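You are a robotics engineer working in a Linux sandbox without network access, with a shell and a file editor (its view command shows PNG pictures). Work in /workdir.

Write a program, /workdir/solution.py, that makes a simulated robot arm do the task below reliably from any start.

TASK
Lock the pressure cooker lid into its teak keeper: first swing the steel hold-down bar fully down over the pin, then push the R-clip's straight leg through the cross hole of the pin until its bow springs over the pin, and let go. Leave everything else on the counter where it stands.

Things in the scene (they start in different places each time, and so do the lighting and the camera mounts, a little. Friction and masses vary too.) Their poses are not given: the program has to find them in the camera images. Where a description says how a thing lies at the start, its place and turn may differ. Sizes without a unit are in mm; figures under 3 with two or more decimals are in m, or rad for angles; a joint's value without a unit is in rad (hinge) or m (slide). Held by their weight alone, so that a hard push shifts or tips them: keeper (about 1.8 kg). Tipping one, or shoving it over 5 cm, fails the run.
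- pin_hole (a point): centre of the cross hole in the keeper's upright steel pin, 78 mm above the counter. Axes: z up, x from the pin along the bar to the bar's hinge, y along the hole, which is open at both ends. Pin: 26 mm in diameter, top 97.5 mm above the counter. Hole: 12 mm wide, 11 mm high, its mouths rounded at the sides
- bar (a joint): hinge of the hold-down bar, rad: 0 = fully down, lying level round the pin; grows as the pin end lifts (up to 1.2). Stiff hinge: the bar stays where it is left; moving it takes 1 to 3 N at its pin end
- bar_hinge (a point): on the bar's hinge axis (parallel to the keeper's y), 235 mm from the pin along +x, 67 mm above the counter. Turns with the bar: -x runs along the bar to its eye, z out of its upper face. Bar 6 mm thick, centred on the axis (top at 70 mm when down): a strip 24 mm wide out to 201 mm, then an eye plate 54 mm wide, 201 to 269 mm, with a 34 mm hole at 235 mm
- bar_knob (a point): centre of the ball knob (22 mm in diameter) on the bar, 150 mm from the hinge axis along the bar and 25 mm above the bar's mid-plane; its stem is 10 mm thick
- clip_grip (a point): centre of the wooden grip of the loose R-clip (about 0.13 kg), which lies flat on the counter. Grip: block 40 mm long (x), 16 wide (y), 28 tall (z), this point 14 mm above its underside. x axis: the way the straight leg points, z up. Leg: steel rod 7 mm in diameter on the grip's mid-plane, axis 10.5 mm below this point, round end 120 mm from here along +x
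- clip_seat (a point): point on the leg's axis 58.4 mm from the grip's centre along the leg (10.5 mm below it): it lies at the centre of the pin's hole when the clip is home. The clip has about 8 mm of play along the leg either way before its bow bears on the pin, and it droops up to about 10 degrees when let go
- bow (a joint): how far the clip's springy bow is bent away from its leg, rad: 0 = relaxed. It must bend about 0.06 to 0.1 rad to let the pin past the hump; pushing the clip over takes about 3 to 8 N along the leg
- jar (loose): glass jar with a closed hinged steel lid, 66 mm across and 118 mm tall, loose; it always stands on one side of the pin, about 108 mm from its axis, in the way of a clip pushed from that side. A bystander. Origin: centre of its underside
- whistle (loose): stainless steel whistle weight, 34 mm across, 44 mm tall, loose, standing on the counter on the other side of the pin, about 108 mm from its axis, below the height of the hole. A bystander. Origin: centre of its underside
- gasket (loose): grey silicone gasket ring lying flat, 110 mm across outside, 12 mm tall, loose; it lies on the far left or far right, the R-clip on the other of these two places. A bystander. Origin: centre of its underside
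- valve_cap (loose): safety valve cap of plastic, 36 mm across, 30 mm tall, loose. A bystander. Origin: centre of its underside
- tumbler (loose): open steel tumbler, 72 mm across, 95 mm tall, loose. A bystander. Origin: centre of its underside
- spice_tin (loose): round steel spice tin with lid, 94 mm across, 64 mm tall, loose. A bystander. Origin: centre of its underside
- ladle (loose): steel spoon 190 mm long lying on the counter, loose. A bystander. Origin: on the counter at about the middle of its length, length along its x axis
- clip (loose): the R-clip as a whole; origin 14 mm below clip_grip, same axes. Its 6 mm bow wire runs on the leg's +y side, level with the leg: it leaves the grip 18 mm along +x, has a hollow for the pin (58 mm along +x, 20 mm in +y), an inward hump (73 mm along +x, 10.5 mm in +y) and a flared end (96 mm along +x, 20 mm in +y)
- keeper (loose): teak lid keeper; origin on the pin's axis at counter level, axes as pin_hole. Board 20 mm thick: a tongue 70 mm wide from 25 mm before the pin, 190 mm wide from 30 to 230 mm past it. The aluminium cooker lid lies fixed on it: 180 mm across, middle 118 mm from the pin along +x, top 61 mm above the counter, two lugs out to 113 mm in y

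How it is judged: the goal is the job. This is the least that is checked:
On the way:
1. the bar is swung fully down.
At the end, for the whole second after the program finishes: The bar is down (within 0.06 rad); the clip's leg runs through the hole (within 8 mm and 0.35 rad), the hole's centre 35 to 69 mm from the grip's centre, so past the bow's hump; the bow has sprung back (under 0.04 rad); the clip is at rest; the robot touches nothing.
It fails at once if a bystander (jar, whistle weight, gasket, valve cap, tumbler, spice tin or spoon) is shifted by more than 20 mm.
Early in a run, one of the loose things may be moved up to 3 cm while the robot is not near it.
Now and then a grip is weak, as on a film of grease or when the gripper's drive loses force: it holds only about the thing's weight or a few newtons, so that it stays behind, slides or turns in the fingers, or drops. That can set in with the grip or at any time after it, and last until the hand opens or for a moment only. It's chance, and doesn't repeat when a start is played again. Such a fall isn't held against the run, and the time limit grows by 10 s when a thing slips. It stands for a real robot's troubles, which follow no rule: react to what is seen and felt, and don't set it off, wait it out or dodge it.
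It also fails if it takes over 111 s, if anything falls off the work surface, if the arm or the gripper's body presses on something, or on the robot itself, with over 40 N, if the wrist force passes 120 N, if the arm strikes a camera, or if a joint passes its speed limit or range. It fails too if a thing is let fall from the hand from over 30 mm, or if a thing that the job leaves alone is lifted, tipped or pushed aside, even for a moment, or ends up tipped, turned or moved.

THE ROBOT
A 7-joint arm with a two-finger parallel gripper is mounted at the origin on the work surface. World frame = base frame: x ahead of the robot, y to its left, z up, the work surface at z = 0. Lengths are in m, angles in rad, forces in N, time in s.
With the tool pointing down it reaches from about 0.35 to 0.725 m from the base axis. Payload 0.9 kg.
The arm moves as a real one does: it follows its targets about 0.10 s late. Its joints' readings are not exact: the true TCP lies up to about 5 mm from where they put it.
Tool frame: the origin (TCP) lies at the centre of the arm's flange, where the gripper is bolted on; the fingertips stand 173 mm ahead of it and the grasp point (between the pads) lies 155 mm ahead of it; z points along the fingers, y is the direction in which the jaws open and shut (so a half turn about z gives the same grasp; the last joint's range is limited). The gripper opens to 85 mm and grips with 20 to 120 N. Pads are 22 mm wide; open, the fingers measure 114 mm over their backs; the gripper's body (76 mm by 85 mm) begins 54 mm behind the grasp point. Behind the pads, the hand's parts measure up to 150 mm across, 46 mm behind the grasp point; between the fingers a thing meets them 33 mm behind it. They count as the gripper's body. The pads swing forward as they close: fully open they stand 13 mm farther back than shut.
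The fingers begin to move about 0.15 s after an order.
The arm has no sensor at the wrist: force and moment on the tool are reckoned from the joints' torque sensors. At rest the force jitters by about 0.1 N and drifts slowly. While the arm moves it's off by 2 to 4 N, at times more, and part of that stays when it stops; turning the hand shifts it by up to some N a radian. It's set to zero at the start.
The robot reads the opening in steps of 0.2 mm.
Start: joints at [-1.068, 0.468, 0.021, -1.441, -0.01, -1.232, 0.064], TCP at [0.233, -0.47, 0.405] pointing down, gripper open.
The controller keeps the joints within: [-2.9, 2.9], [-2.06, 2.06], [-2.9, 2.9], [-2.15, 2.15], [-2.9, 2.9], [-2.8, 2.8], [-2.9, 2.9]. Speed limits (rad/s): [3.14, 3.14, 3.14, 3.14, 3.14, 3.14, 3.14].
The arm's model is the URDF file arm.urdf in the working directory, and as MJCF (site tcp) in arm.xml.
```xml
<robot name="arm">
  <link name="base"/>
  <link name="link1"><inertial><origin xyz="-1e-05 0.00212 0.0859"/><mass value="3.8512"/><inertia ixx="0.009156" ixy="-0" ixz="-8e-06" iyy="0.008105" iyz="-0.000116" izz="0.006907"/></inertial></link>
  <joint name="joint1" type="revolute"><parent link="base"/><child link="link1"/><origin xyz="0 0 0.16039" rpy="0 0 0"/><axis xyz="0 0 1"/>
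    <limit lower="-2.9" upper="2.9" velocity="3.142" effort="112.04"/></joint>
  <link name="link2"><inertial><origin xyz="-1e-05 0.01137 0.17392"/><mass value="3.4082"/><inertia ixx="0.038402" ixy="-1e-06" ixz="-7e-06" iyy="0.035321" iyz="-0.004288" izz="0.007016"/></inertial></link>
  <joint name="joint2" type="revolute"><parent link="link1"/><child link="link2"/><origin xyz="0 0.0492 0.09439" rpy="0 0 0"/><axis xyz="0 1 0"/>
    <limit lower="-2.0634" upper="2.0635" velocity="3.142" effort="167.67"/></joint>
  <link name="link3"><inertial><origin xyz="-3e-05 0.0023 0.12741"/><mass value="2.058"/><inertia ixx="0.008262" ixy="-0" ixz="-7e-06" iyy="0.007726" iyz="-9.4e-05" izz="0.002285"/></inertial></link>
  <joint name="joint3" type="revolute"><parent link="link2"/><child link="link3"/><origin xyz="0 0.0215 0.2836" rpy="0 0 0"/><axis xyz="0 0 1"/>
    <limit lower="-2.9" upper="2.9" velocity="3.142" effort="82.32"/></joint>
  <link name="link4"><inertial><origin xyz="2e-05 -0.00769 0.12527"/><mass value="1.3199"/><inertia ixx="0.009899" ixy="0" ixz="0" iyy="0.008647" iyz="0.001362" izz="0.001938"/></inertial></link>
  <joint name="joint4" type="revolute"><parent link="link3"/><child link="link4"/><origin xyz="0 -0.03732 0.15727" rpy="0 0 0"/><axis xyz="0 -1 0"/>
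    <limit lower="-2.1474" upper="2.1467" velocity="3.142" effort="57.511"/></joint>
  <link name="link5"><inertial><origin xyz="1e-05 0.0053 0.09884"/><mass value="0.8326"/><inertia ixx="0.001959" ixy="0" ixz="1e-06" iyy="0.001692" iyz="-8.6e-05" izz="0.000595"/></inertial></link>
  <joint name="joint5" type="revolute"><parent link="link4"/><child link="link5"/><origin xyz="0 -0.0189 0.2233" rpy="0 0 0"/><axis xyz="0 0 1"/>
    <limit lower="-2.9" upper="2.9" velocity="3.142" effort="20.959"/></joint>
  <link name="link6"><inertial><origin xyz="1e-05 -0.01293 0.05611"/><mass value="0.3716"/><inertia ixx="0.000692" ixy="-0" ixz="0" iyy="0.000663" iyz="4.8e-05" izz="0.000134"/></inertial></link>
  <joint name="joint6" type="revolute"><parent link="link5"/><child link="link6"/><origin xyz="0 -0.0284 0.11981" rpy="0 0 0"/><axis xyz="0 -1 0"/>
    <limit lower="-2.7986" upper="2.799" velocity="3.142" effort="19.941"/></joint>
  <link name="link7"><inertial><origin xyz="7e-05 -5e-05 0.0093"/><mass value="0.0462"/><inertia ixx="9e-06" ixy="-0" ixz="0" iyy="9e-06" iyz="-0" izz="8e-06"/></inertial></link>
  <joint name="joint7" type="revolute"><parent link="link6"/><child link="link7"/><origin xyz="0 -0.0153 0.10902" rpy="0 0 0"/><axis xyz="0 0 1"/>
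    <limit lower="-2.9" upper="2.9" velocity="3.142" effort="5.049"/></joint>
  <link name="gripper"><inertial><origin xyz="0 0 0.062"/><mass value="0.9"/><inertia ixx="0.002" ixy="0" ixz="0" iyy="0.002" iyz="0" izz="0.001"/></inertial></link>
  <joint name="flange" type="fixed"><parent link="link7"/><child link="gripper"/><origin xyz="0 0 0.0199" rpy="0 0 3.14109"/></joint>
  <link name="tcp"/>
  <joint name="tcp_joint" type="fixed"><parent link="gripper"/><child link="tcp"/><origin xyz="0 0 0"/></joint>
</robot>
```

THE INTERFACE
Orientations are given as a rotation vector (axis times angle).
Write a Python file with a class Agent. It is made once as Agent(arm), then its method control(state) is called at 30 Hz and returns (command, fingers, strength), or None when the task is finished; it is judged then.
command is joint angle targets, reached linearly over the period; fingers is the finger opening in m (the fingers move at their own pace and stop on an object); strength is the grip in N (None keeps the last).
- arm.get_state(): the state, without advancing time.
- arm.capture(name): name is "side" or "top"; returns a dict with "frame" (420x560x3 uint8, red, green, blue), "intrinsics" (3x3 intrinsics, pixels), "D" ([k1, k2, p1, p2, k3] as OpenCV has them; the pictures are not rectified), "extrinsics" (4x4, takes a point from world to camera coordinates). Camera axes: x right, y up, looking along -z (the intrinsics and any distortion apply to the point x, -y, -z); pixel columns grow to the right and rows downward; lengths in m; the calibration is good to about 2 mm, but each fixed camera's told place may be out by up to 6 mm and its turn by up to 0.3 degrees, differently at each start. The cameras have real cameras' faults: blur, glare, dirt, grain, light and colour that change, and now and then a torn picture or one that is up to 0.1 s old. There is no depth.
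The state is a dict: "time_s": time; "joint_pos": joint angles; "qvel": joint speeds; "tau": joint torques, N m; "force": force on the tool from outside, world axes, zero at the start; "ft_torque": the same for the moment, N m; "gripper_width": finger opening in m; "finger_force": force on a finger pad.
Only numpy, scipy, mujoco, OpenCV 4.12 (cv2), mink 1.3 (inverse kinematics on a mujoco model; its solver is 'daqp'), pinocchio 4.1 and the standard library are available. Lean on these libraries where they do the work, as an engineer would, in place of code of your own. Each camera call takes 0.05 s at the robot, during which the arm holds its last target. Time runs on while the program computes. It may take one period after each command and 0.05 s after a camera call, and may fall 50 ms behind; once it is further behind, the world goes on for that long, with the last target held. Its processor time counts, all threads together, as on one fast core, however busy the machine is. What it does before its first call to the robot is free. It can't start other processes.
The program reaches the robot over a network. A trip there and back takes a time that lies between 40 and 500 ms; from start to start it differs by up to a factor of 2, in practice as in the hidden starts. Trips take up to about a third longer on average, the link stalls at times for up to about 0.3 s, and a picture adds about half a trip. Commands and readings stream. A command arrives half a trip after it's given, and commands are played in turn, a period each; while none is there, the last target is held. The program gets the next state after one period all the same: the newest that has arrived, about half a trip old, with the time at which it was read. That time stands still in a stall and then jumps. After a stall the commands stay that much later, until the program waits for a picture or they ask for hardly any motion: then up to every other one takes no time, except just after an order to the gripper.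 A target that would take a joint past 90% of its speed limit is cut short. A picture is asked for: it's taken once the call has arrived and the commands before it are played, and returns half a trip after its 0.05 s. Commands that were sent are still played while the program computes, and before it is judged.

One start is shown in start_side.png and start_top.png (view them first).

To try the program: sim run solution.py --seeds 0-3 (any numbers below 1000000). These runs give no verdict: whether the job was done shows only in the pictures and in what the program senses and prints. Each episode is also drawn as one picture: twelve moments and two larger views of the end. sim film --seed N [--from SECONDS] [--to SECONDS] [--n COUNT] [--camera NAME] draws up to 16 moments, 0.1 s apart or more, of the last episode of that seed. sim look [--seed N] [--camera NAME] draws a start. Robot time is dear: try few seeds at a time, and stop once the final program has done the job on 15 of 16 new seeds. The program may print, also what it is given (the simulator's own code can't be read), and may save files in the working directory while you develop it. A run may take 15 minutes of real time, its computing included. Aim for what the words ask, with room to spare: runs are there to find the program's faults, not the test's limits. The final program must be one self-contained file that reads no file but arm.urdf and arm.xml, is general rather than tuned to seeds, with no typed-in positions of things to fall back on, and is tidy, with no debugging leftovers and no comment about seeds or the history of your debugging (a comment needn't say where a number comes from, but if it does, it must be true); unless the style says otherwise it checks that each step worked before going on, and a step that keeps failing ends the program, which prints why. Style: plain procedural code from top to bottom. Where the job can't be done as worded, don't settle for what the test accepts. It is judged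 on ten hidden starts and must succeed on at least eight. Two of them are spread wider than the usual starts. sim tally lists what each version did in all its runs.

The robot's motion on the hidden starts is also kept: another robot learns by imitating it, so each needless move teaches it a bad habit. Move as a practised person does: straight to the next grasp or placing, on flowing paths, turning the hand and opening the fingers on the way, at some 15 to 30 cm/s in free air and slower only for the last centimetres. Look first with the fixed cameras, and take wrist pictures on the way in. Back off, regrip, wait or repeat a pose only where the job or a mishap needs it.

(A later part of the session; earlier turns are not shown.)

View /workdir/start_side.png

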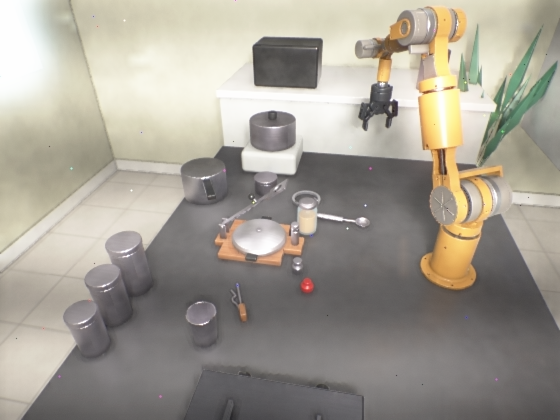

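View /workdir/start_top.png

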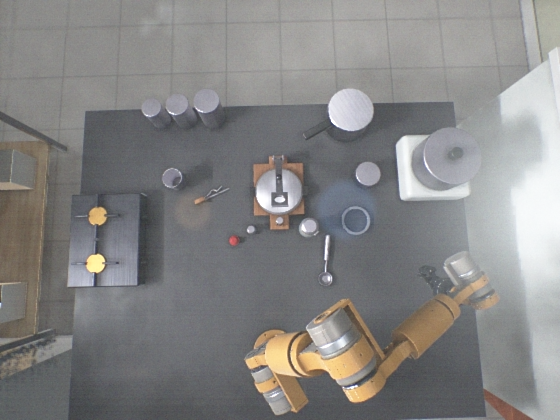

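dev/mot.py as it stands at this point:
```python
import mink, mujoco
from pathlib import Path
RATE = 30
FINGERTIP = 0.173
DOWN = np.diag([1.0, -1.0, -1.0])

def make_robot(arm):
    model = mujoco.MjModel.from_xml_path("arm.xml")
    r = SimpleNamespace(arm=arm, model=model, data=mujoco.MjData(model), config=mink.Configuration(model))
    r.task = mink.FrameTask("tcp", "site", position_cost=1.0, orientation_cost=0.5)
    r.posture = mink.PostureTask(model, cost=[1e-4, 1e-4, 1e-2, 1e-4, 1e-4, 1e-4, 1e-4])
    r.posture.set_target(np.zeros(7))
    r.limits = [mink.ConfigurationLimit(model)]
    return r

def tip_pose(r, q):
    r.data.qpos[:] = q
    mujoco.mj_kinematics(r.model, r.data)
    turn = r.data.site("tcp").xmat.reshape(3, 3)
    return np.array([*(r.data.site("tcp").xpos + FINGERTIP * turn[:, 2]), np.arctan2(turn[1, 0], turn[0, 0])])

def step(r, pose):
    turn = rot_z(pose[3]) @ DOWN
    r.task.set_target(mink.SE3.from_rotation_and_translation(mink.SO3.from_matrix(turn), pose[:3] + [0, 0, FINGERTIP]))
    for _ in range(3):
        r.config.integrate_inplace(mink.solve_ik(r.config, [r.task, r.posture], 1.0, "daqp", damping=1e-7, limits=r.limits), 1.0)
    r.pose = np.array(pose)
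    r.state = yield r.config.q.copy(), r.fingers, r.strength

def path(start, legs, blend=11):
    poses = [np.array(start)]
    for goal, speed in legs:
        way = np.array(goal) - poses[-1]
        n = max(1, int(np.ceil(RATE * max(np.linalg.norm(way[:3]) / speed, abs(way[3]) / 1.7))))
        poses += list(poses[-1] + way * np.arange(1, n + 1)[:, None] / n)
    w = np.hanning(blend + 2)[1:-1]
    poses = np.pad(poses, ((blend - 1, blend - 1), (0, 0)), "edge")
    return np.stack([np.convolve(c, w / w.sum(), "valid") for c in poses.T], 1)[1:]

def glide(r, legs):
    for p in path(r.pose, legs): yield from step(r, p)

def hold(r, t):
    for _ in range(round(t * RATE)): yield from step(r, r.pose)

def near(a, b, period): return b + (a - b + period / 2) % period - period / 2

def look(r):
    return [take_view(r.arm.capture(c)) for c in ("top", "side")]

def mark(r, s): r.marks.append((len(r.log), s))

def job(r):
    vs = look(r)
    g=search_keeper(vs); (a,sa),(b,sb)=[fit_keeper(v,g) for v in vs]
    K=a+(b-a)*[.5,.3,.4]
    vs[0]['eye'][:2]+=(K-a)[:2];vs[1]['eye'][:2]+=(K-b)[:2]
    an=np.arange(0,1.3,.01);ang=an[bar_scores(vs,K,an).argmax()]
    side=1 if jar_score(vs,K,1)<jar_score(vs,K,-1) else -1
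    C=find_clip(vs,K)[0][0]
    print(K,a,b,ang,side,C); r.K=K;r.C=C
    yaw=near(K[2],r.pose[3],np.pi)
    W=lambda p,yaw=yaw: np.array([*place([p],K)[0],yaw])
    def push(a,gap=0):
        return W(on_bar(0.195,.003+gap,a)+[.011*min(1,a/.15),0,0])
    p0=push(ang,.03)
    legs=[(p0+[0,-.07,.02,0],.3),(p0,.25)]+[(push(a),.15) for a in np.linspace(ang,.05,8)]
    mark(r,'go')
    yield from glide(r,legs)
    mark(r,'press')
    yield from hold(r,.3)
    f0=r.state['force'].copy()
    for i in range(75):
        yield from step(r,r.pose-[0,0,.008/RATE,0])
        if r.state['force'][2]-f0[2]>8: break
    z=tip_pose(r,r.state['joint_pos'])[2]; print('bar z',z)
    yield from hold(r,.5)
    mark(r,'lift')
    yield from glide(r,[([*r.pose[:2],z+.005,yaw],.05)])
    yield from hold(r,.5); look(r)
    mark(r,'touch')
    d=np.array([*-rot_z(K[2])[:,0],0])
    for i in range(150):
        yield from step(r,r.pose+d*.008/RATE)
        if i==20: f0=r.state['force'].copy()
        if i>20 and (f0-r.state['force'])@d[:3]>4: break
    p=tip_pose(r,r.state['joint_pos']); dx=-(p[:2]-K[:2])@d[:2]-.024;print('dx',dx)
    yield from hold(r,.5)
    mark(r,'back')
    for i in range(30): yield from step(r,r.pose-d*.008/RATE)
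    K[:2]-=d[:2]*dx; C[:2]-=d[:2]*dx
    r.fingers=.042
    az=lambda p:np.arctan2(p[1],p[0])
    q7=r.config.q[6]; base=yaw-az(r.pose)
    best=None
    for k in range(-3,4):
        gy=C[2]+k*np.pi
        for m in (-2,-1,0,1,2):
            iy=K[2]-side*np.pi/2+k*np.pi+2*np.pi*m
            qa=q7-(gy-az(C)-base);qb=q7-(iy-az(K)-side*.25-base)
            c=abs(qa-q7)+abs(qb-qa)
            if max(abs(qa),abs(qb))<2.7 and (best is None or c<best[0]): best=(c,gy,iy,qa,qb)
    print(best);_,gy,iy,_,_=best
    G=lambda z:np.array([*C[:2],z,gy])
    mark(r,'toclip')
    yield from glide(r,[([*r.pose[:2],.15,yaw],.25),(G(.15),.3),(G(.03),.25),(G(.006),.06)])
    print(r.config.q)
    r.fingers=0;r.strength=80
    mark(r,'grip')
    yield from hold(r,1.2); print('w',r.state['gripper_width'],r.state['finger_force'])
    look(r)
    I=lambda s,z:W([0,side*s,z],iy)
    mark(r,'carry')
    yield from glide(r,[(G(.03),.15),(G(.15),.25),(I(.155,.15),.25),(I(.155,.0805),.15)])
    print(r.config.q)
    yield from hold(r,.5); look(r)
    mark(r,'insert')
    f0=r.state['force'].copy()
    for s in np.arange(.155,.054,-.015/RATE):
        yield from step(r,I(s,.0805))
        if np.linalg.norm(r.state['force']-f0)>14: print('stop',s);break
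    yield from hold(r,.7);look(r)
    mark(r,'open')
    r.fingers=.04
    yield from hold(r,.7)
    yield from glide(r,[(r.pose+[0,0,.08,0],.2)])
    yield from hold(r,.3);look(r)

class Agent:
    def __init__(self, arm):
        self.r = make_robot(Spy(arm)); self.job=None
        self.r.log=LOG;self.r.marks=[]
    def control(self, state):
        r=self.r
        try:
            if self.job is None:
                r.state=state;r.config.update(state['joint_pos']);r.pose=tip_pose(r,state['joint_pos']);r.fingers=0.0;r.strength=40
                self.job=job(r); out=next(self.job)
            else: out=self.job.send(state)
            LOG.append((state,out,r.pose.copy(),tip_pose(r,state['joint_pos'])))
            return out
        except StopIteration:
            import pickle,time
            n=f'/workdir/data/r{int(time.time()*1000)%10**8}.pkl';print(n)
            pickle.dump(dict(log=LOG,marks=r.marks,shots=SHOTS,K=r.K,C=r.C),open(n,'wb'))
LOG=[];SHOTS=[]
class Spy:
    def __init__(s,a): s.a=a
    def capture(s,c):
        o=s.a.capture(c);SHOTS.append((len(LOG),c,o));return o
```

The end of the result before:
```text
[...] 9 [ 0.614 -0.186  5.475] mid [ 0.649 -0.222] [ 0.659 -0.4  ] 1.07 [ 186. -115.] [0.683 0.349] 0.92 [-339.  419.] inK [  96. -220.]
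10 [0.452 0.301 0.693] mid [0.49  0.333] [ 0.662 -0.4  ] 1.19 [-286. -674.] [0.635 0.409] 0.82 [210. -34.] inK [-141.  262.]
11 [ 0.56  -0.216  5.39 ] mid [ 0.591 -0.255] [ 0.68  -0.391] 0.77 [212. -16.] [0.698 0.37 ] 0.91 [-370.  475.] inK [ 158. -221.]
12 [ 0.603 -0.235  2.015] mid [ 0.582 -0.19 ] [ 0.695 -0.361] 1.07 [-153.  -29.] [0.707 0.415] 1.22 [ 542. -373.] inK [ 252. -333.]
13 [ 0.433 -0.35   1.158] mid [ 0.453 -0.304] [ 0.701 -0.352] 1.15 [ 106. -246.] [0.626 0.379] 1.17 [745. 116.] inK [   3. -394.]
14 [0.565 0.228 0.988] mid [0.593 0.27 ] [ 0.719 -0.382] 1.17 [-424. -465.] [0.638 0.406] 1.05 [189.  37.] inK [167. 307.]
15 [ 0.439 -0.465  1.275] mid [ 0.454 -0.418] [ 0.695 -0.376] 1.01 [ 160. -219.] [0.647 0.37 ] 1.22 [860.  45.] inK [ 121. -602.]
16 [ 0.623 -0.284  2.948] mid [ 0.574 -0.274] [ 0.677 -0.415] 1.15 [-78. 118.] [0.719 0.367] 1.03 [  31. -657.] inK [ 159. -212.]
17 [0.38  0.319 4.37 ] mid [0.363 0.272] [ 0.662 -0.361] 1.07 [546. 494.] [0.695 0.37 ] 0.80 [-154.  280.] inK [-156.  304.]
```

```bash
cd /workdir; cat > solution.py <<'E'
"""Lock the cooker lid into its keeper: swing the bar down, then push the R-clip through the pin.

The fixed cameras find the things. They are not exact enough for the pin's hole, so the
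fingertips that press the bar down also feel the bar's height and the pin's place.

A thing's pose on the counter is (x, y, yaw). A hand pose is (x, y, z, yaw, lean): the point
between the shut fingertips, the heading of the tool's x axis, and the tilt of the wrist
towards that heading. Functions that move the arm are generators that yield one command a period.
"""
from types import SimpleNamespace

import cv2
import mink
import mujoco
import numpy as np
from scipy.spatial.transform import Rotation

cv2.setNumThreads(1)

# Sizes of the things, in m, in their own frames.
HOLE_Z, PIN_RADIUS = 0.078, 0.013
HINGE, BAR_TOP = np.array([0.235, 0.0, 0.067]), 0.070
BOARD_TOP = 0.020
BOARD = [(-0.025, -0.035), (0.030, -0.035), (0.030, -0.095), (0.230, -0.095), (0.230, 0.095),
         (0.030, 0.095), (0.030, 0.035), (-0.025, 0.035), (-0.025, -0.035)]
BAR = [(0.030, 0.012), (0.201, 0.012), (0.201, 0.027), (0.269, 0.027),
       (0.269, -0.027), (0.201, -0.027), (0.201, -0.012), (0.030, -0.012)]
LID_X, LID_RADIUS = 0.118, 0.090
JAR_DISTANCE = 0.108
JAR, TUMBLER, TIN = (0.029, 0.110), (0.036, 0.095), (0.047, 0.064)  # radius and height of the rim
LEG_Z, LEG_TIP = 0.0035, 0.120
BOW = [(0.028, 0.009), (0.050, 0.020), (0.059, 0.020), (0.073, 0.0105), (0.096, 0.020)]

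# The robot and how it is used.
RATE = 30
FINGERTIP, PAD_HALF = 0.173, 0.011
SHOULDER, WRIST_TO_TIP, ARM_REACH = np.array([0.0, 0.0, 0.255]), 0.302, 0.76
FREE_SPEED, TURN_SPEED = 0.28, 1.7
CLEAR_Z = 0.145      # fingertip height that takes the clip over all the loose things
PUSH_REACH = 0.195   # from the hinge to where the fingertips push the bar: between knob and pin
GRIP_Z = 0.007       # fingertips above the clip's underside
OPENING, GRIP_FORCE = 0.046, 80.0
READY, HOME = 0.150, 0.056  # the grip's distance from the pin before and after the push


class GiveUp(Exception):
    """A step keeps failing."""


# ---------------------------------------------------------------- geometry

def rot_z(yaw):
    return Rotation.from_euler("z", yaw).as_matrix()


def place(points, poses):
    """World positions (..., n, 3) of the points (n, 3) of a thing at poses (..., 3)."""
    poses = np.asarray(poses, float)[..., None, :]
    c, s = np.cos(poses[..., 2]), np.sin(poses[..., 2])
    x, y, z = np.moveaxis(np.asarray(points, float), -1, 0)
    return np.stack([poses[..., 0] + c * x - s * y, poses[..., 1] + s * x + c * y, z + 0 * c], -1)


def local(points, pose):
    """World points in the frame of a thing at pose."""
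    return (np.asarray(points) - [pose[0], pose[1], 0.0]) @ rot_z(pose[2])


def grid(*axes):
    return np.stack(np.meshgrid(*axes, indexing="ij"), -1).reshape(-1, len(axes))


def along(corners, z, step):
    """Evenly spaced points on a level polyline, and for each a point just ahead of it."""
    points, ahead = [], []
    for a, b in zip(np.array(corners[:-1]), np.array(corners[1:])):
        length = np.linalg.norm(b - a)
        count = max(1, round(length / step))
        for share in (np.arange(count) + 0.5) / count:
            points.append([*(a + (b - a) * share), z])
            ahead.append([*(a + (b - a) * (share + 0.002 / length)), z])
    return np.array(points), np.array(ahead)


def circle(radius, x=0.0):
    return [(x + radius * np.cos(a), radius * np.sin(a)) for a in np.linspace(0, 2 * np.pi, 25)]


def on_bar(reach, y, lift, angle):
    """Keeper coordinates of a point that is reach from the hinge and lift above the bar's mid-plane."""
    c, s = np.cos(angle), np.sin(angle)
    return HINGE + np.stack(np.broadcast_arrays(lift * s - reach * c, y, lift * c + reach * s), -1)


def nearest_turn(angle, target, period):
    return target + (angle - target + period / 2) % period - period / 2


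# ---------------------------------------------------------------- pictures

def make_view(shot, shift, arm_points):
    """A picture's camera, moved by shift, and its layers: wood colour, brightness, thin wires."""
    turn, offset = shot["extrinsics"][:3, :3], shot["extrinsics"][:3, 3]
    view = {"K": shot["intrinsics"], "D": shot["D"], "turn": turn, "eye": -turn.T @ offset + [*shift, 0.0]}

    red, green, blue = cv2.split(np.log(cv2.GaussianBlur(shot["frame"].astype(np.float32), (0, 0), 0.7) + 12))
    warm, yellow = red - green, green - blue
    for tint in (warm, yellow):  # take out the colour of the light
        coarse = np.clip(cv2.resize(tint, None, fx=0.25, fy=0.25, interpolation=cv2.INTER_AREA) * 200 + 128, 0, 255)
        tint -= (cv2.resize(cv2.medianBlur(coarse.astype(np.uint8), 31), tint.shape[::-1]) - 127.5) / 200
    view["wood"] = np.clip(warm + yellow - 3 * np.maximum(warm - yellow - 0.25, 0), -0.1, 0.7)

    grey = cv2.cvtColor(shot["frame"], cv2.COLOR_RGB2GRAY)
    view["grey"] = np.log(cv2.GaussianBlur(grey.astype(np.float32), (0, 0), 0.6) + 20)
    view["wire"] = np.tanh(abs(view["grey"] - np.log(cv2.medianBlur(grey, 11).astype(np.float32) + 20)) / 0.25)

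    arm = np.zeros(grey.shape, np.uint8)  # the arm is nearly the colour of wood: blank it out
    for point, radius in arm_points:
        pixels = view["K"][0, 0] * radius / -(turn[2] @ (point - view["eye"]))
        cv2.circle(arm, project(view, point).round().astype(int).tolist(), round(pixels), 1, -1)
    view["wood"][arm > 0] = view["wire"][arm > 0] = 0
    view["clear"] = (1 - arm).astype(np.float32)
    return view


def project(view, points):
    p = ((points - view["eye"]) @ view["turn"].T).astype(np.float32)
    x, y = -p[..., 0] / p[..., 2], p[..., 1] / p[..., 2]
    k1, k2, p1, p2, k3 = view["D"].tolist()
    (fx, _, cx), (_, fy, cy), _ = view["K"].tolist()
    r = x * x + y * y
    gain = 1 + r * (k1 + r * (k2 + r * k3))
    return np.stack([fx * (x * gain + 2 * p1 * x * y + p2 * (r + 2 * x * x)) + cx,
                     fy * (y * gain + 2 * p2 * x * y + p1 * (r + 2 * y * y)) + cy], -1)


def read(image, pixels):
    rows = pixels.reshape(-1, pixels.shape[-2], 2).astype(np.float32)
    return cv2.remap(image, rows, None, cv2.INTER_LINEAR).reshape(pixels.shape[:-1])


def sample(view, layer, points):
    return read(view[layer], project(view, points))


def edge_steps(view, layer, points, ahead):
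    """How much a layer rises across an edge (from its right to its left) and along it."""
    pixels = project(view, points)
    tangent = project(view, ahead) - pixels
    tangent *= 1.2 / (np.linalg.norm(tangent, axis=-1, keepdims=True) + 1e-9)
    normal = tangent[..., ::-1] * [1, -1]
    return [read(view[layer], pixels + d) - read(view[layer], pixels - d) for d in (normal, tangent)]


def outline_score(views, points, ahead):
    """How clearly the pictures show an edge, light or dark, along each outline."""
    score = 0
    for view in views:
        across, lengthwise = edge_steps(view, "grey", points, ahead)
        score = score + (np.tanh(abs(across) / 0.15) - np.tanh(abs(lengthwise) / 0.15)).mean(-1)
    return score


def climb(score, start, steps, rounds):
    """The best parameters near start and their score, on ever finer grids."""
    best, offsets = np.array(start, float), grid(*[np.arange(-2, 3)] * len(steps)) * steps
    for halvings in range(rounds):
        tries = best + offsets / 2 ** halvings
        scores = score(tries)
        best = tries[scores.argmax()]
    return best, scores.max()


def wood_plan(views, z, cell):
    """The wood colour on a level plane over the arm's workspace, and the places of its cells."""
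    xs, ys = np.arange(0.15, 0.95, cell), np.arange(-0.62, 0.62, cell)
    cells = grid(xs, ys, [z]).reshape(len(xs), len(ys), 3)
    return sum(sample(view, "wood", cells) for view in views), cells


# ---------------------------------------------------------------- finding the things

def search_keeper(views):
    """The keeper's rough pose, from the shape of the wood round the lid."""
    cell, half = 0.006, 30
    plan, cells = wood_plan(views, 0.015, cell)
    patch = grid(*[np.arange(-half, half + 1) * cell] * 2, [0.0])
    found = []
    for yaw in np.arange(-1.2, 1.21, 0.1):
        x, y, _ = place(patch, [LID_X, 0, -yaw]).T
        board = ((x > 0.03) & (x < 0.23) & (abs(y) < 0.095)) | ((x > -0.025) & (x < 0.255) & (abs(y) < 0.035))
        shape = (board & (np.hypot(x - LID_X, y) > LID_RADIUS)).reshape(2 * half + 1, -1).astype(np.float32)
        _, match, _, (j, i) = cv2.minMaxLoc(cv2.matchTemplate(plan, shape, cv2.TM_CCOEFF))
        pin = place([[-LID_X, 0, 0]], [*cells[i + half, j + half, :2], yaw])[0]
        found.append((match, [*pin[:2], yaw]))
    return np.array(max(found)[1])


def fit_keeper(views, guess):
    """The keeper's pose, from the board's outline, and that outline's strength."""
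    points, ahead = along(BOARD, BOARD_TOP, 0.006)
    bare = (abs(points[:, 0] - LID_X) > 0.035) & (abs(points[:, 1]) > 0.034) | (points[:, 0] < 0)
    points, way = points[bare], (ahead - points)[bare]
    middle, outlines = np.array([LID_X, 0, 0]), []
    for view in views:  # where a side face shows, the outline is its lower edge
        facing = np.sum(np.cross(way, [0, 0, 1]) * (local(view["eye"], guess) - points), 1) > 0
        shown = sample(view, "clear", place(points, guess)) > 0.5
        outlines.append((points - middle - np.outer(facing, [0, 0, BOARD_TOP]), shown))

    def score(poses):
        return sum((np.maximum(edge_steps(view, "wood", place(p, poses), place(p + way, poses))[0], 0) * shown).mean(-1)
                   for view, (p, shown) in zip(views, outlines))

    pose, strength = climb(score, [*place([middle], guess)[0, :2], guess[2]], [0.005, 0.005, 0.04], 6)
    return np.array([*place([-middle], pose)[0, :2], pose[2]]), strength


def find_bar_angle(views, keeper):
    angles = np.arange(0.0, 1.26, 0.01)
    edges = map(np.vstack, zip(along(BAR, 0, 0.005), along(circle(0.017, HINGE[0]), 0, 0.005)))
    points, ahead = [place(on_bar(p[:, 0], p[:, 1], 0.0, angles[:, None]), keeper) for p in edges]
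    return angles[outline_score(views, points, ahead).argmax()]


def rim_score(views, spots, rim):
    points, ahead = along(circle(rim[0]), rim[1], 1.0)
    return outline_score(views, spots[:, None] + points, spots[:, None] + ahead)


def find_free_side(views, keeper):
    """The sign of the keeper's y on the side away from the jar, which has a wide lid and a tinted body."""
    body = grid([-0.02, -0.01, 0, 0.01], [0], [0.015, 0.03, 0.045])
    likeness = {}
    for side in (1, -1):
        spots = place(grid(np.arange(-0.05, 0.011, 0.005), side * (JAR_DISTANCE + np.arange(-0.015, 0.016, 0.005)), [0]), keeper)
        tint = np.median(sample(views[1], "wood", spots[:, None] + body), -1)
        likeness[side] = (rim_score(views, spots, JAR) + 3 * np.minimum(tint, 0.2)).max()
    return min(likeness, key=likeness.get)


def clip_points():
    """Points of the clip: in its grip, round the grip, on its wires, and beside the wires."""
    block = grid(np.linspace(-0.016, 0.016, 5), [-0.004, 0.004], [0.010, 0.026])
    around, _ = along([(-0.027, -0.015), (0.027, -0.015), (0.027, 0.015), (-0.027, 0.015), (-0.027, -0.015)], 0.02, 0.012)
    leg, _ = along([(0.024, 0), (LEG_TIP - 0.002, 0)], LEG_Z, 0.005)
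    bow, _ = along(BOW, LEG_Z, 0.008)
    beside = np.vstack([leg[::2] - [0, 0.010, 0], bow + [0, 0.011, 0], leg[-2:] + [0, 0.010, 0], leg[-2:] + [0.016, 0, 0]])
    return block, around, np.vstack([leg, bow]), beside


CLIP_POINTS = clip_points()


def clip_likeness(views, block, around, wire, beside):
    """How much wood shows in the grip, and how much wire along the leg and bow."""
    return (sum(sample(view, "wood", block).mean(-1) - sample(view, "wood", around).mean(-1) for view in views),
            sum(sample(view, "wire", wire).mean(-1) - sample(view, "wire", beside).mean(-1) for view in views))


def find_clip(views, keeper, last=None):
    """The pose of the clip lying on the counter, near its last pose if given, and its score."""
    def score(poses):
        wood, wire = clip_likeness(views, *[place(part, poses) for part in CLIP_POINTS])
        return np.minimum(wood + wire, 5 * wood)

    plan, cells = wood_plan(views, 0.018, 0.004)
    blobs = cv2.GaussianBlur(plan, (0, 0), 2) - cv2.GaussianBlur(plan, (0, 0), 6)
    x, y, _ = np.moveaxis(local(cells, keeper), -1, 0)
    blobs[((x > 0.02) & (x < 0.265) & (abs(y) < 0.105)) | ((x > -0.035) & (x < 0.04) & (abs(y) < 0.045))] = 0
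    radius = np.linalg.norm(cells[..., :2], axis=-1)
    blobs[(radius < 0.28) | (radius > 0.80)] = 0
    if last is not None:
        blobs[np.linalg.norm(cells[..., :2] - last[:2], axis=-1) > 0.05] = 0
    peaks = (blobs == cv2.dilate(blobs, np.ones((9, 9)))) & (blobs > 0)
    found = [(None, 0.0)]
    for cell in cells[peaks][np.argsort(-blobs[peaks])[:6]]:
        tries = grid(*(cell[:2, None] + [-0.005, 0, 0.005]), np.arange(0, 2 * np.pi, 0.07))
        found.append(climb(score, tries[score(tries).argmax()], [0.002, 0.002, 0.03], 4))
    return max(found, key=lambda fit: fit[1])


def find_tall_things(views, clip):
    """Centre, radius and height of the tall round things that stand near the clip."""
    spots = grid(*(clip[:2, None] + np.arange(-0.14, 0.141, 0.004)), [0.0])
    things = []
    for rim in (JAR, TUMBLER, TIN):
        scores = rim_score(views, spots, rim)
        if scores.max() > 0.7:
            things.append((spots[scores.argmax(), :2], rim[0] + 0.003, rim[1] + 0.005))
    return things


# ---------------------------------------------------------------- the robot

def make_robot(arm):
    model = mujoco.MjModel.from_xml_path("arm.xml")
    elbow = mink.PostureTask(model, cost=[1e-4, 1e-4, 1e-2, 1e-4, 1e-4, 1e-4, 1e-4])
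    elbow.set_target(np.zeros(model.nq))
    return SimpleNamespace(
        arm=arm, model=model, data=mujoco.MjData(model), config=mink.Configuration(model),
        tasks=[mink.FrameTask("tcp", "site", position_cost=1.0, orientation_cost=0.5), elbow],
        limits=[mink.ConfigurationLimit(model)], state=None, pose=None, fingers=0.0, strength=40.0,
        shifts=np.zeros((2, 2)),  # of the top and side cameras, to agree with each other and the arm
        floor=0.0)                # the counter's height by the arm's own readings


def hand_turn(pose):
    return Rotation.from_euler("ZYX", [pose[3], pose[4], np.pi]).as_matrix()


def measured_pose(robot):
    robot.data.qpos[:] = robot.state["joint_pos"]
    mujoco.mj_kinematics(robot.model, robot.data)
    tcp = robot.data.site("tcp")
    turn = tcp.xmat.reshape(3, 3)
    return np.array([*(tcp.xpos + FINGERTIP * turn[:, 2]), *Rotation.from_matrix(turn).as_euler("ZYX")[:2]])


def in_reach(pose):
    return np.linalg.norm(pose[:3] - WRIST_TO_TIP * hand_turn(pose)[:, 2] - SHOULDER) < ARM_REACH


def arm_spheres(robot):
    """Spheres that roughly fill the arm at its commanded joints."""
    joints = [robot.config.data.body(f"link{n}").xpos for n in range(1, 8)]
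    return [(a + (b - a) * share, radius)
            for a, b, radius in zip(joints, joints[1:], (0.11, 0.09, 0.08, 0.06, 0.055, 0.05))
            for share in np.linspace(0, 1, 6)]


def look(robot):
    """The top and side views."""
    shots = [robot.arm.capture(name) for name in ("top", "side")]
    return [make_view(shot, shift, arm_spheres(robot)) for shot, shift in zip(shots, robot.shifts)]


def step(robot, pose):
    """Command one hand pose for one period."""
    turn = hand_turn(pose)
    robot.tasks[0].set_target(mink.SE3.from_rotation_and_translation(mink.SO3.from_matrix(turn), pose[:3] - FINGERTIP * turn[:, 2]))
    for _ in range(3):
        speeds = mink.solve_ik(robot.config, robot.tasks, 1.0, "daqp", damping=1e-5, limits=robot.limits)
        robot.config.integrate_inplace(speeds, 1.0)
    robot.pose = np.array(pose)
    robot.state = yield robot.config.q.copy(), robot.fingers, robot.strength


def glide(robot, legs, stop=lambda: False, blend=11):
    """Move through the (pose, speed) legs with rounded corners. Returns whether stop() cut it short."""
    poses = [robot.pose]
    for goal, speed in legs:
        way = np.array(goal) - poses[-1]
        seconds = max(np.linalg.norm(way[:3]) / speed, abs(way[3]) / TURN_SPEED, abs(way[4]) / 0.6)
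        count = max(1, round(seconds * RATE))
        poses += list(poses[-1] + way * np.arange(1, count + 1)[:, None] / count)
    window = np.hanning(blend + 2)[1:-1]
    padded = np.pad(poses, ((blend - 2, blend - 1), (0, 0)), "edge")
    for pose in np.stack([np.convolve(column, window / window.sum(), "valid") for column in padded.T], 1):
        yield from step(robot, pose)
        if stop():
            return True
    return False


def wait(robot, seconds, done=lambda: False):
    """Hold still until done(), at most for the given time. Returns done()."""
    for _ in range(round(seconds * RATE)):
        if done():
            break
        yield from step(robot, robot.pose)
    return done()


def at_height(pose, z):
    return np.array([*pose[:2], z, *pose[3:]])


# ---------------------------------------------------------------- the steps of the job

def survey(robot):
    """Look, find the keeper, and make the two cameras agree on it. Returns the views and its pose."""
    for _ in range(4):
        views = look(robot)
        guess = search_keeper(views)
        (top, top_strength), (side, side_strength) = [fit_keeper([view], guess) for view in views]
        print("survey", top, side, top_strength, side_strength)
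        if np.all(abs(top - side) < [0.03, 0.035, 0.05]) and min(top_strength, side_strength) > 0.04:
            keeper = top + (side - top) * [0.5, 0.3, 0.4]
            for view, shift, seen in zip(views, robot.shifts, (top, side)):
                shift += (keeper - seen)[:2]
                view["eye"][:2] += (keeper - seen)[:2]
            return views, keeper
    raise GiveUp("the two cameras do not show the keeper alike")


def swing_bar(robot, keeper, angle):
    """Push the bar down along its arc with shut fingertips. Returns whether it met its stop at the right height."""
    yaw = nearest_turn(keeper[2], robot.pose[3], np.pi)

    def pushing(angle, gap=0.0, y=0.0):
        edge = PAD_HALF * min(1.0, angle / 0.4)  # a steep bar meets the pads' near edge
        pose = np.array([*place([on_bar(PUSH_REACH, y, 0.003 + gap, angle) + [edge, 0, 0]], keeper)[0], yaw, 0.0])
        while not in_reach(pose) and abs(pose[4]) < 0.5:
            pose[4] -= 0.01 * np.cos(yaw - keeper[2])
        return pose

    def pressed():
        return robot.state["finger_force"] > 3.5

    robot.fingers = 0.0
    beside = np.clip(local(robot.pose[:3], keeper)[1], -0.07, 0.07)
    legs = [(pushing(angle, 0.04, beside), FREE_SPEED), (pushing(angle, 0.025), FREE_SPEED)]
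    legs += [(pushing(a), 0.16 if a > 0.2 else 0.09) for a in np.linspace(max(angle - 0.08, 0.04), 0.04, 8)]
    legs += [(at_height(pushing(0.0), BAR_TOP + 0.002), 0.02), (at_height(pushing(0.0), BAR_TOP - 0.011), 0.009)]
    yield from glide(robot, legs, pressed)
    if not (yield from wait(robot, 0.8, pressed)):
        return False
    floor = measured_pose(robot)[2] - BAR_TOP
    print("floor", floor)
    if abs(floor) > 0.009:
        return False
    robot.floor = floor
    return True


def feel_pin(robot, keeper):
    """Run the fingertips along the lowered bar up to the pin. Returns the keeper's x error, or None."""
    over_bar = robot.floor + BAR_TOP + 0.004

    def at(x):
        return np.array([*place([[x, 0, over_bar]], keeper)[0], robot.pose[3], 0.0])

    def touched():
        return robot.state["finger_force"] > 0.3 and measured_pose(robot)[2] > over_bar - 0.002

    touch_x = PIN_RADIUS + PAD_HALF
    yield from glide(robot, [(at(HINGE[0] - PUSH_REACH - 0.001), 0.05), (at(touch_x - 0.02), 0.009)], touched, blend=5)
    if not (yield from wait(robot, 0.8, touched)):
        return None
    return local(measured_pose(robot)[:3], keeper)[0] - touch_x


def choose_lean(clip, things):
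    """The least lean along the clip that keeps the hand's wide knuckles off the tall things."""
    knuckles = grid([-0.018, 0, 0.018], [-0.068, -0.04, 0.04, 0.068], [0.045, 0.06, 0.075, 0.09])
    options = []
    for lean in (0.0, 0.15, -0.15, 0.3, -0.3, 0.45, -0.45):
        if lean == 0 or in_reach(np.array([*clip[:2], CLEAR_Z, clip[2], lean])):
            points = place(Rotation.from_euler("y", lean).apply(knuckles) + [0, 0, GRIP_Z], clip)
            gaps = [np.maximum(np.linalg.norm(points[:, :2] - centre, axis=1) - radius, points[:, 2] - height).min()
                    for centre, radius, height in things]
            options.append((min(gaps + [0.005]) - 0.002 * abs(lean), lean))
    return max(options)[1]


def plan_grip(robot, clip, keeper, side, lean):
    """The hand's pose on the clip and its yaw at the pin, with the least turning of the last joint."""
    def wrist(place, yaw):
        turned = yaw - robot.pose[3] - np.arctan2(place[1], place[0]) + np.arctan2(robot.pose[1], robot.pose[0])
        return robot.config.q[6] - turned

    ready = place([[0, side * (READY + HOME) / 2, 0]], keeper)[0]
    options = []
    for half_turns, turns in grid(range(-5, 4), range(-2, 3)):
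        grip_yaw = clip[2] + half_turns * np.pi
        push_yaw = keeper[2] - side * np.pi / 2 + (half_turns + 2 * turns) * np.pi
        at_clip, at_pin = wrist(clip, grip_yaw), wrist(ready, push_yaw)
        if max(abs(at_clip), abs(at_pin)) < 2.6 - abs(lean):
            options.append((abs(at_clip - robot.config.q[6]) + 1.5 * abs(at_pin - at_clip), grip_yaw, push_yaw))
    _, grip_yaw, push_yaw = min(options)
    height = robot.floor + GRIP_Z + PAD_HALF * abs(np.sin(lean))
    return np.array([*clip[:2], height, grip_yaw, lean * np.cos(grip_yaw - clip[2])]), push_yaw


def holding(robot):
    return 0.009 < robot.state["gripper_width"] < 0.019


def close_on_clip(robot):
    robot.fingers, robot.strength = 0.0, GRIP_FORCE
    yield from wait(robot, 1.6, lambda: holding(robot) and robot.state["finger_force"] > GRIP_FORCE / 2)
    return holding(robot)


def lock_lid(robot):
    views, keeper = survey(robot)
    side = find_free_side(views, keeper)
    clip, score = find_clip(views, keeper)
    angle = find_bar_angle(views, keeper)
    print("side", side, "clip", clip, score, "bar", angle)
    robot.K = keeper; mark("swing")
    ok = yield from swing_bar(robot, keeper, angle)
    assert ok
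    mark("feel")
    error = yield from feel_pin(robot, keeper)
    shift = error * rot_z(keeper[2])[:2, 0]
    robot.shifts += shift
    keeper[:2] += shift
    views = look(robot)
    robot.state = robot.arm.get_state()
    pushed = local(measured_pose(robot)[:3], keeper)[0] - PIN_RADIUS - PAD_HALF
    keeper[:2] += pushed * rot_z(keeper[2])[:2, 0]
    print("error", error, "pushed", pushed, "keeper", keeper, fit_keeper(views, keeper), find_bar_angle(views, keeper))
    clip, score = find_clip(views, keeper, clip)
    things = find_tall_things(views, clip)
    lean = choose_lean(clip, things)
    print("clip", clip, score, things, lean)
    grip, push_yaw = plan_grip(robot, clip, keeper, side, lean)
    robot.C = clip; robot.side = side; robot.K = keeper; robot.info = dict(grip=grip, push_yaw=push_yaw, floor=robot.floor)
    mark("toclip")
    off = robot.pose + [*(0.006 * rot_z(keeper[2])[:, 0]), 0, 0]
    yield from glide(robot, [(off + [0, 0, 0.003, 0, 0], 0.06), (at_height(off, CLEAR_Z), FREE_SPEED), (at_height(grip, CLEAR_Z), FREE_SPEED),
                             (at_height(grip, 0.04), FREE_SPEED), (grip, 0.06)],
                     lambda: robot.pose[2] > 0.12 and setattr(robot, "fingers", OPENING))
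    mark("grip")
    if not (yield from close_on_clip(robot)):
        raise GiveUp("no clip")

    def pushing(distance, rise=0.0):
        return np.array([*place([[0, side * distance, grip[2] + HOLE_Z - LEG_Z + rise]], keeper)[0], push_yaw, grip[4]])

    mark("carry")
    yield from glide(robot, [(at_height(grip, 0.02), 0.1), (at_height(grip, CLEAR_Z), FREE_SPEED), (at_height(pushing(READY + 0.015), CLEAR_Z), FREE_SPEED),
                             (pushing(READY), 0.15)])
    yield from wait(robot, 0.1)
    look(robot)
    if not holding(robot):
        yield from glide(robot, [(at_height(robot.pose, 0.25), 0.2)]); look(robot)
        raise GiveUp("lost")
    mark("insert")
    yield from probe(robot, pushing)
    yield from glide(robot, [(pushing(HOME), 0.03)])
    yield from wait(robot, 0.1)
    look(robot)
    mark("open")
    robot.fingers = OPENING
    yield from wait(robot, 1.0, lambda: robot.state["gripper_width"] > 0.025)
    yield from glide(robot, [(pushing(HOME, 0.05), 0.15), (pushing(HOME + 0.16, 0.09), FREE_SPEED)])
    look(robot)


def probe(robot, pushing):
    yield from ()


def mark(name):
    pass


def run(robot):
    robot.config.update(robot.state["joint_pos"])
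    robot.pose = measured_pose(robot)
    try:
        yield from lock_lid(robot)
    except GiveUp as reason:
        print(f"Giving up: {reason}.")


class Agent:
    def __init__(self, arm):
        self.robot = make_robot(arm)
        self.script = None

    def control(self, state):
        try:
            if self.script is None:
                self.robot.state = state
                self.script = run(self.robot)
                return next(self.script)
            return self.script.send(state)
        except StopIteration:
            return None
E
cat > dev/wrap.py <<'E'

# ---- dev wrapper
np.set_printoptions(precision=4,suppress=True,linewidth=200)
LOG=[];SHOTS=[];MARKS=[]
def mark(s): MARKS.append((len(LOG),s))
class Spy:
    def __init__(s,a): s.a=a
    def get_state(s): return s.a.get_state()
    def capture(s,c):
        o=s.a.capture(c);r=s.r;SHOTS.append((len(LOG),c,o,r.config.q.copy(),r.pose.copy(),r.shifts.copy()));return o
Base=Agent
class Agent(Base):
    def __init__(s,arm):
        spy=Spy(arm);Base.__init__(s,spy);spy.r=s.robot
    def control(s,state):
        r=s.robot
        try: out=Base.control(s,state)
        except Exception:
            import traceback;print(traceback.format_exc());out=None
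        if out is not None: LOG.append((state,out,r.pose.copy(),measured_pose(r)))
        if out is None or len(LOG)%600==0:
            import pickle
            K=getattr(r,'K',None)
            if not hasattr(s,'n'): 
                import time;s.n=f'/workdir/data/r{int(time.time()*1000)%10**8}.pkl';print(s.n)
            if out is None: pickle.dump(dict(log=LOG,marks=MARKS,shots=SHOTS,K=K,C=getattr(r,'C',None),side=getattr(r,'side',0),info=getattr(r,'info',0)),open(s.n,'wb'))
        return out
E
cat > dev/probe.py <<'E'

def probe(robot,pushing):
    base=pushing(.112)
    yield from glide(robot,[(base,.03)])
    yield from wait(robot,.8)
    xk=rot_z(robot.K[2])[:,0]
    res=[]
    for name,d in (('z+',[0,0,1]),('z-',[0,0,-1])):
        mark(name)
        d=np.array([*d,0,0.]);ff=robot.state['finger_force'];f0=robot.state['force'].copy();hit=[]
        def st():
            if abs(robot.state['finger_force']-ff)>.04 and not hit: hit.append((measured_pose(robot)-base)[:3]@d[:3])
            return bool(hit)
        yield from glide(robot,[(base+d*.006,.004)],st,blend=3)
        yield from wait(robot,.6,st)
        yield from glide(robot,[(base,.02)],blend=3)
        yield from wait(robot,.7)
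        res.append((name,np.round(np.array(hit)*1e3,1)))
    print('PROBE',res);mark('on')
E
cat solution.py dev/wrap.py dev/probe.py > dev/e2.py; sim run dev/e2.py --seeds 1-6
```

```text
seed 1: ran (31.03 s, 0.22 s of it while the program computed)
  peaks (forces smoothed over 0.04 s; joint_speed as a share of its limit): {'wrist_N': 40.13, 'joint_speed': 0.47}
  printed:
    survey [0.44   0.1162 0.315 ] [0.4442 0.1036 0.3113] 0.21926594 0.23920451
    side 1 clip [0.395  0.3825 0.14  ] 1.8330268 bar 0.5700000000000001
    floor -0.0028834057475629338
    error 0.0025574161569657354 pushed -0.004475132501213298 keeper [0.4403 0.1118 0.3135] (array([0.4417, 0.1102, 0.3223]), np.float32(0.36712635)) 0.0
    clip [0.4203 0.3728 0.1438] 1.7083526 [] 0.0
    PROBE [('z+', array([3.9])), ('z-', array([0.7]))]
    /workdir/data/r14775213.pkl
seed 2: ran (34.09 s, 0.19 s of it while the program computed)
  peaks (forces smoothed over 0.04 s; joint_speed as a share of its limit): {'wrist_N': 42.64, 'joint_speed': 0.44}
  printed:
    survey [ 0.435  -0.1161 -0.285 ] [ 0.4397 -0.1051 -0.2937] 0.28465194 0.22412673
    side 1 clip [0.514  0.2615 0.1988] 1.5901269 bar 0.74
    floor -0.0028231711236631485
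    error -0.005403145742059013 pushed -0.005186201929711346 keeper [ 0.4272 -0.1098 -0.2885] (array([ 0.4293, -0.1079, -0.2985]), np.float32(0.36361545)) 0.02
    clip [0.5283 0.2728 0.2288] 1.51802 [] 0.0
    /workdir/data/r14775503.pkl
    PROBE [('z+', array([4.1])), ('z-', array([0.4]))]
seed 3: ran (31.92 s, 0.19 s of it while the program computed)
  peaks (forces smoothed over 0.04 s; joint_speed as a share of its limit): {'wrist_N': 45.99, 'joint_speed': 0.38}
  printed:
    survey [ 0.4629 -0.0313  0.0575] [ 0.4593 -0.0271  0.0525] 0.21801034 0.12752375
    side -1 clip [ 0.6285 -0.3512  1.795 ] 1.2389755 bar 0.41000000000000003
    floor -0.002912559631697703
    error -0.00043087499815003955 pushed -0.004810075832214584 keeper [ 0.4559 -0.0303  0.0555] (array([ 0.4589, -0.0328,  0.0643]), np.float32(0.2541412)) 0.0
    clip [ 0.6485 -0.357   1.7975] 1.1922076 [(array([ 0.5605, -0.417 ]), 0.05, 0.069)] 0.45
    PROBE [('z+', array([3.8])), ('z-', array([0.5]))]
    /workdir/data/r14775423.pkl
seed 4: ran (31.82 s, 0.19 s of it while the program computed)
  peaks (forces smoothed over 0.04 s; joint_speed as a share of its limit): {'wrist_N': 37.25, 'joint_speed': 0.41}
  printed:
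    survey [ 0.5353  0.0026 -0.3   ] [ 0.5368  0.0026 -0.3   ] 0.24478202 0.14174886
    side -1 clip [0.4523 0.3105 4.8225] 1.5735502 bar 0.77
    floor -0.003335454583545644
    error 0.0023763614905430337 pushed -0.005569243073518247 keeper [ 0.533   0.0035 -0.3   ] (array([ 0.5332,  0.0026, -0.3   ]), np.float32(0.29634738)) 0.4
    clip [0.472  0.3048 4.8338] 1.4176148 [] 0.0
    /workdir/data/r14777383.pkl
    PROBE [('z+', array([0.6])), ('z-', array([-0.5]))]
seed 5: ran (33.72 s, 0.18 s of it while the program computed)
  peaks (forces smoothed over 0.04 s; joint_speed as a share of its limit): {'wrist_N': 40.04, 'joint_speed': 0.44}
  printed:
    survey [ 0.5122  0.1324 -0.1575] [ 0.512   0.1365 -0.155 ] 0.21071562 0.11533759
    side -1 clip [0.4385 0.3638 0.155 ] 1.2219298 bar 0.41000000000000003
    floor -0.003283223233376792
    error 0.0002939980397326479 pushed -0.005564193316431798 keeper [ 0.5069  0.1344 -0.1565] (array([ 0.5083,  0.1335, -0.154 ]), np.float32(0.24575229)) 0.0
    clip [0.4135 0.3743 0.1838] 1.1959664 [] 0.0
    /workdir/data/r14806305.pkl
    PROBE [('z+', array([2.7])), ('z-', array([-0.1]))]
seed 6: ran (32.22 s, 0.19 s of it while the program computed)
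  peaks (forces smoothed over 0.04 s; joint_speed as a share of its limit): {'wrist_N': 30.7, 'joint_speed': 0.4}
  printed:
    survey [ 0.5107 -0.034  -0.0862] [ 0.5116 -0.0312 -0.0912] 0.28617176 0.24263018
    side 1 clip [ 0.6603 -0.204   3.4525] 1.6822569 bar 1.2
    floor -0.0032033556768429616
    error -0.0005179410982145347 pushed -0.00408024492789799 keeper [ 0.5066 -0.0328 -0.0882] (array([ 0.5087, -0.0349, -0.0807]), np.float32(0.3964181)) 0.0
    clip [ 0.6815 -0.206   3.4525] 1.5004331 [] 0.0
    /workdir/data/r14806174.pkl
    PROBE [('z+', array([3.6])), ('z-', array([1.]))]
seed 1 drawn, picture: /workdir/pics/film_26_1.png
seed 2 drawn, picture: /workdir/pics/film_26_2.png
seed 3 drawn, picture: /workdir/pics/film_26_3.png
seed 4 drawn, picture: /workdir/pics/film_26_4.png
seed 5 drawn, picture: /workdir/pics/film_26_5.png
seed 6 drawn, picture: /workdir/pics/film_26_6.png
6 run
```

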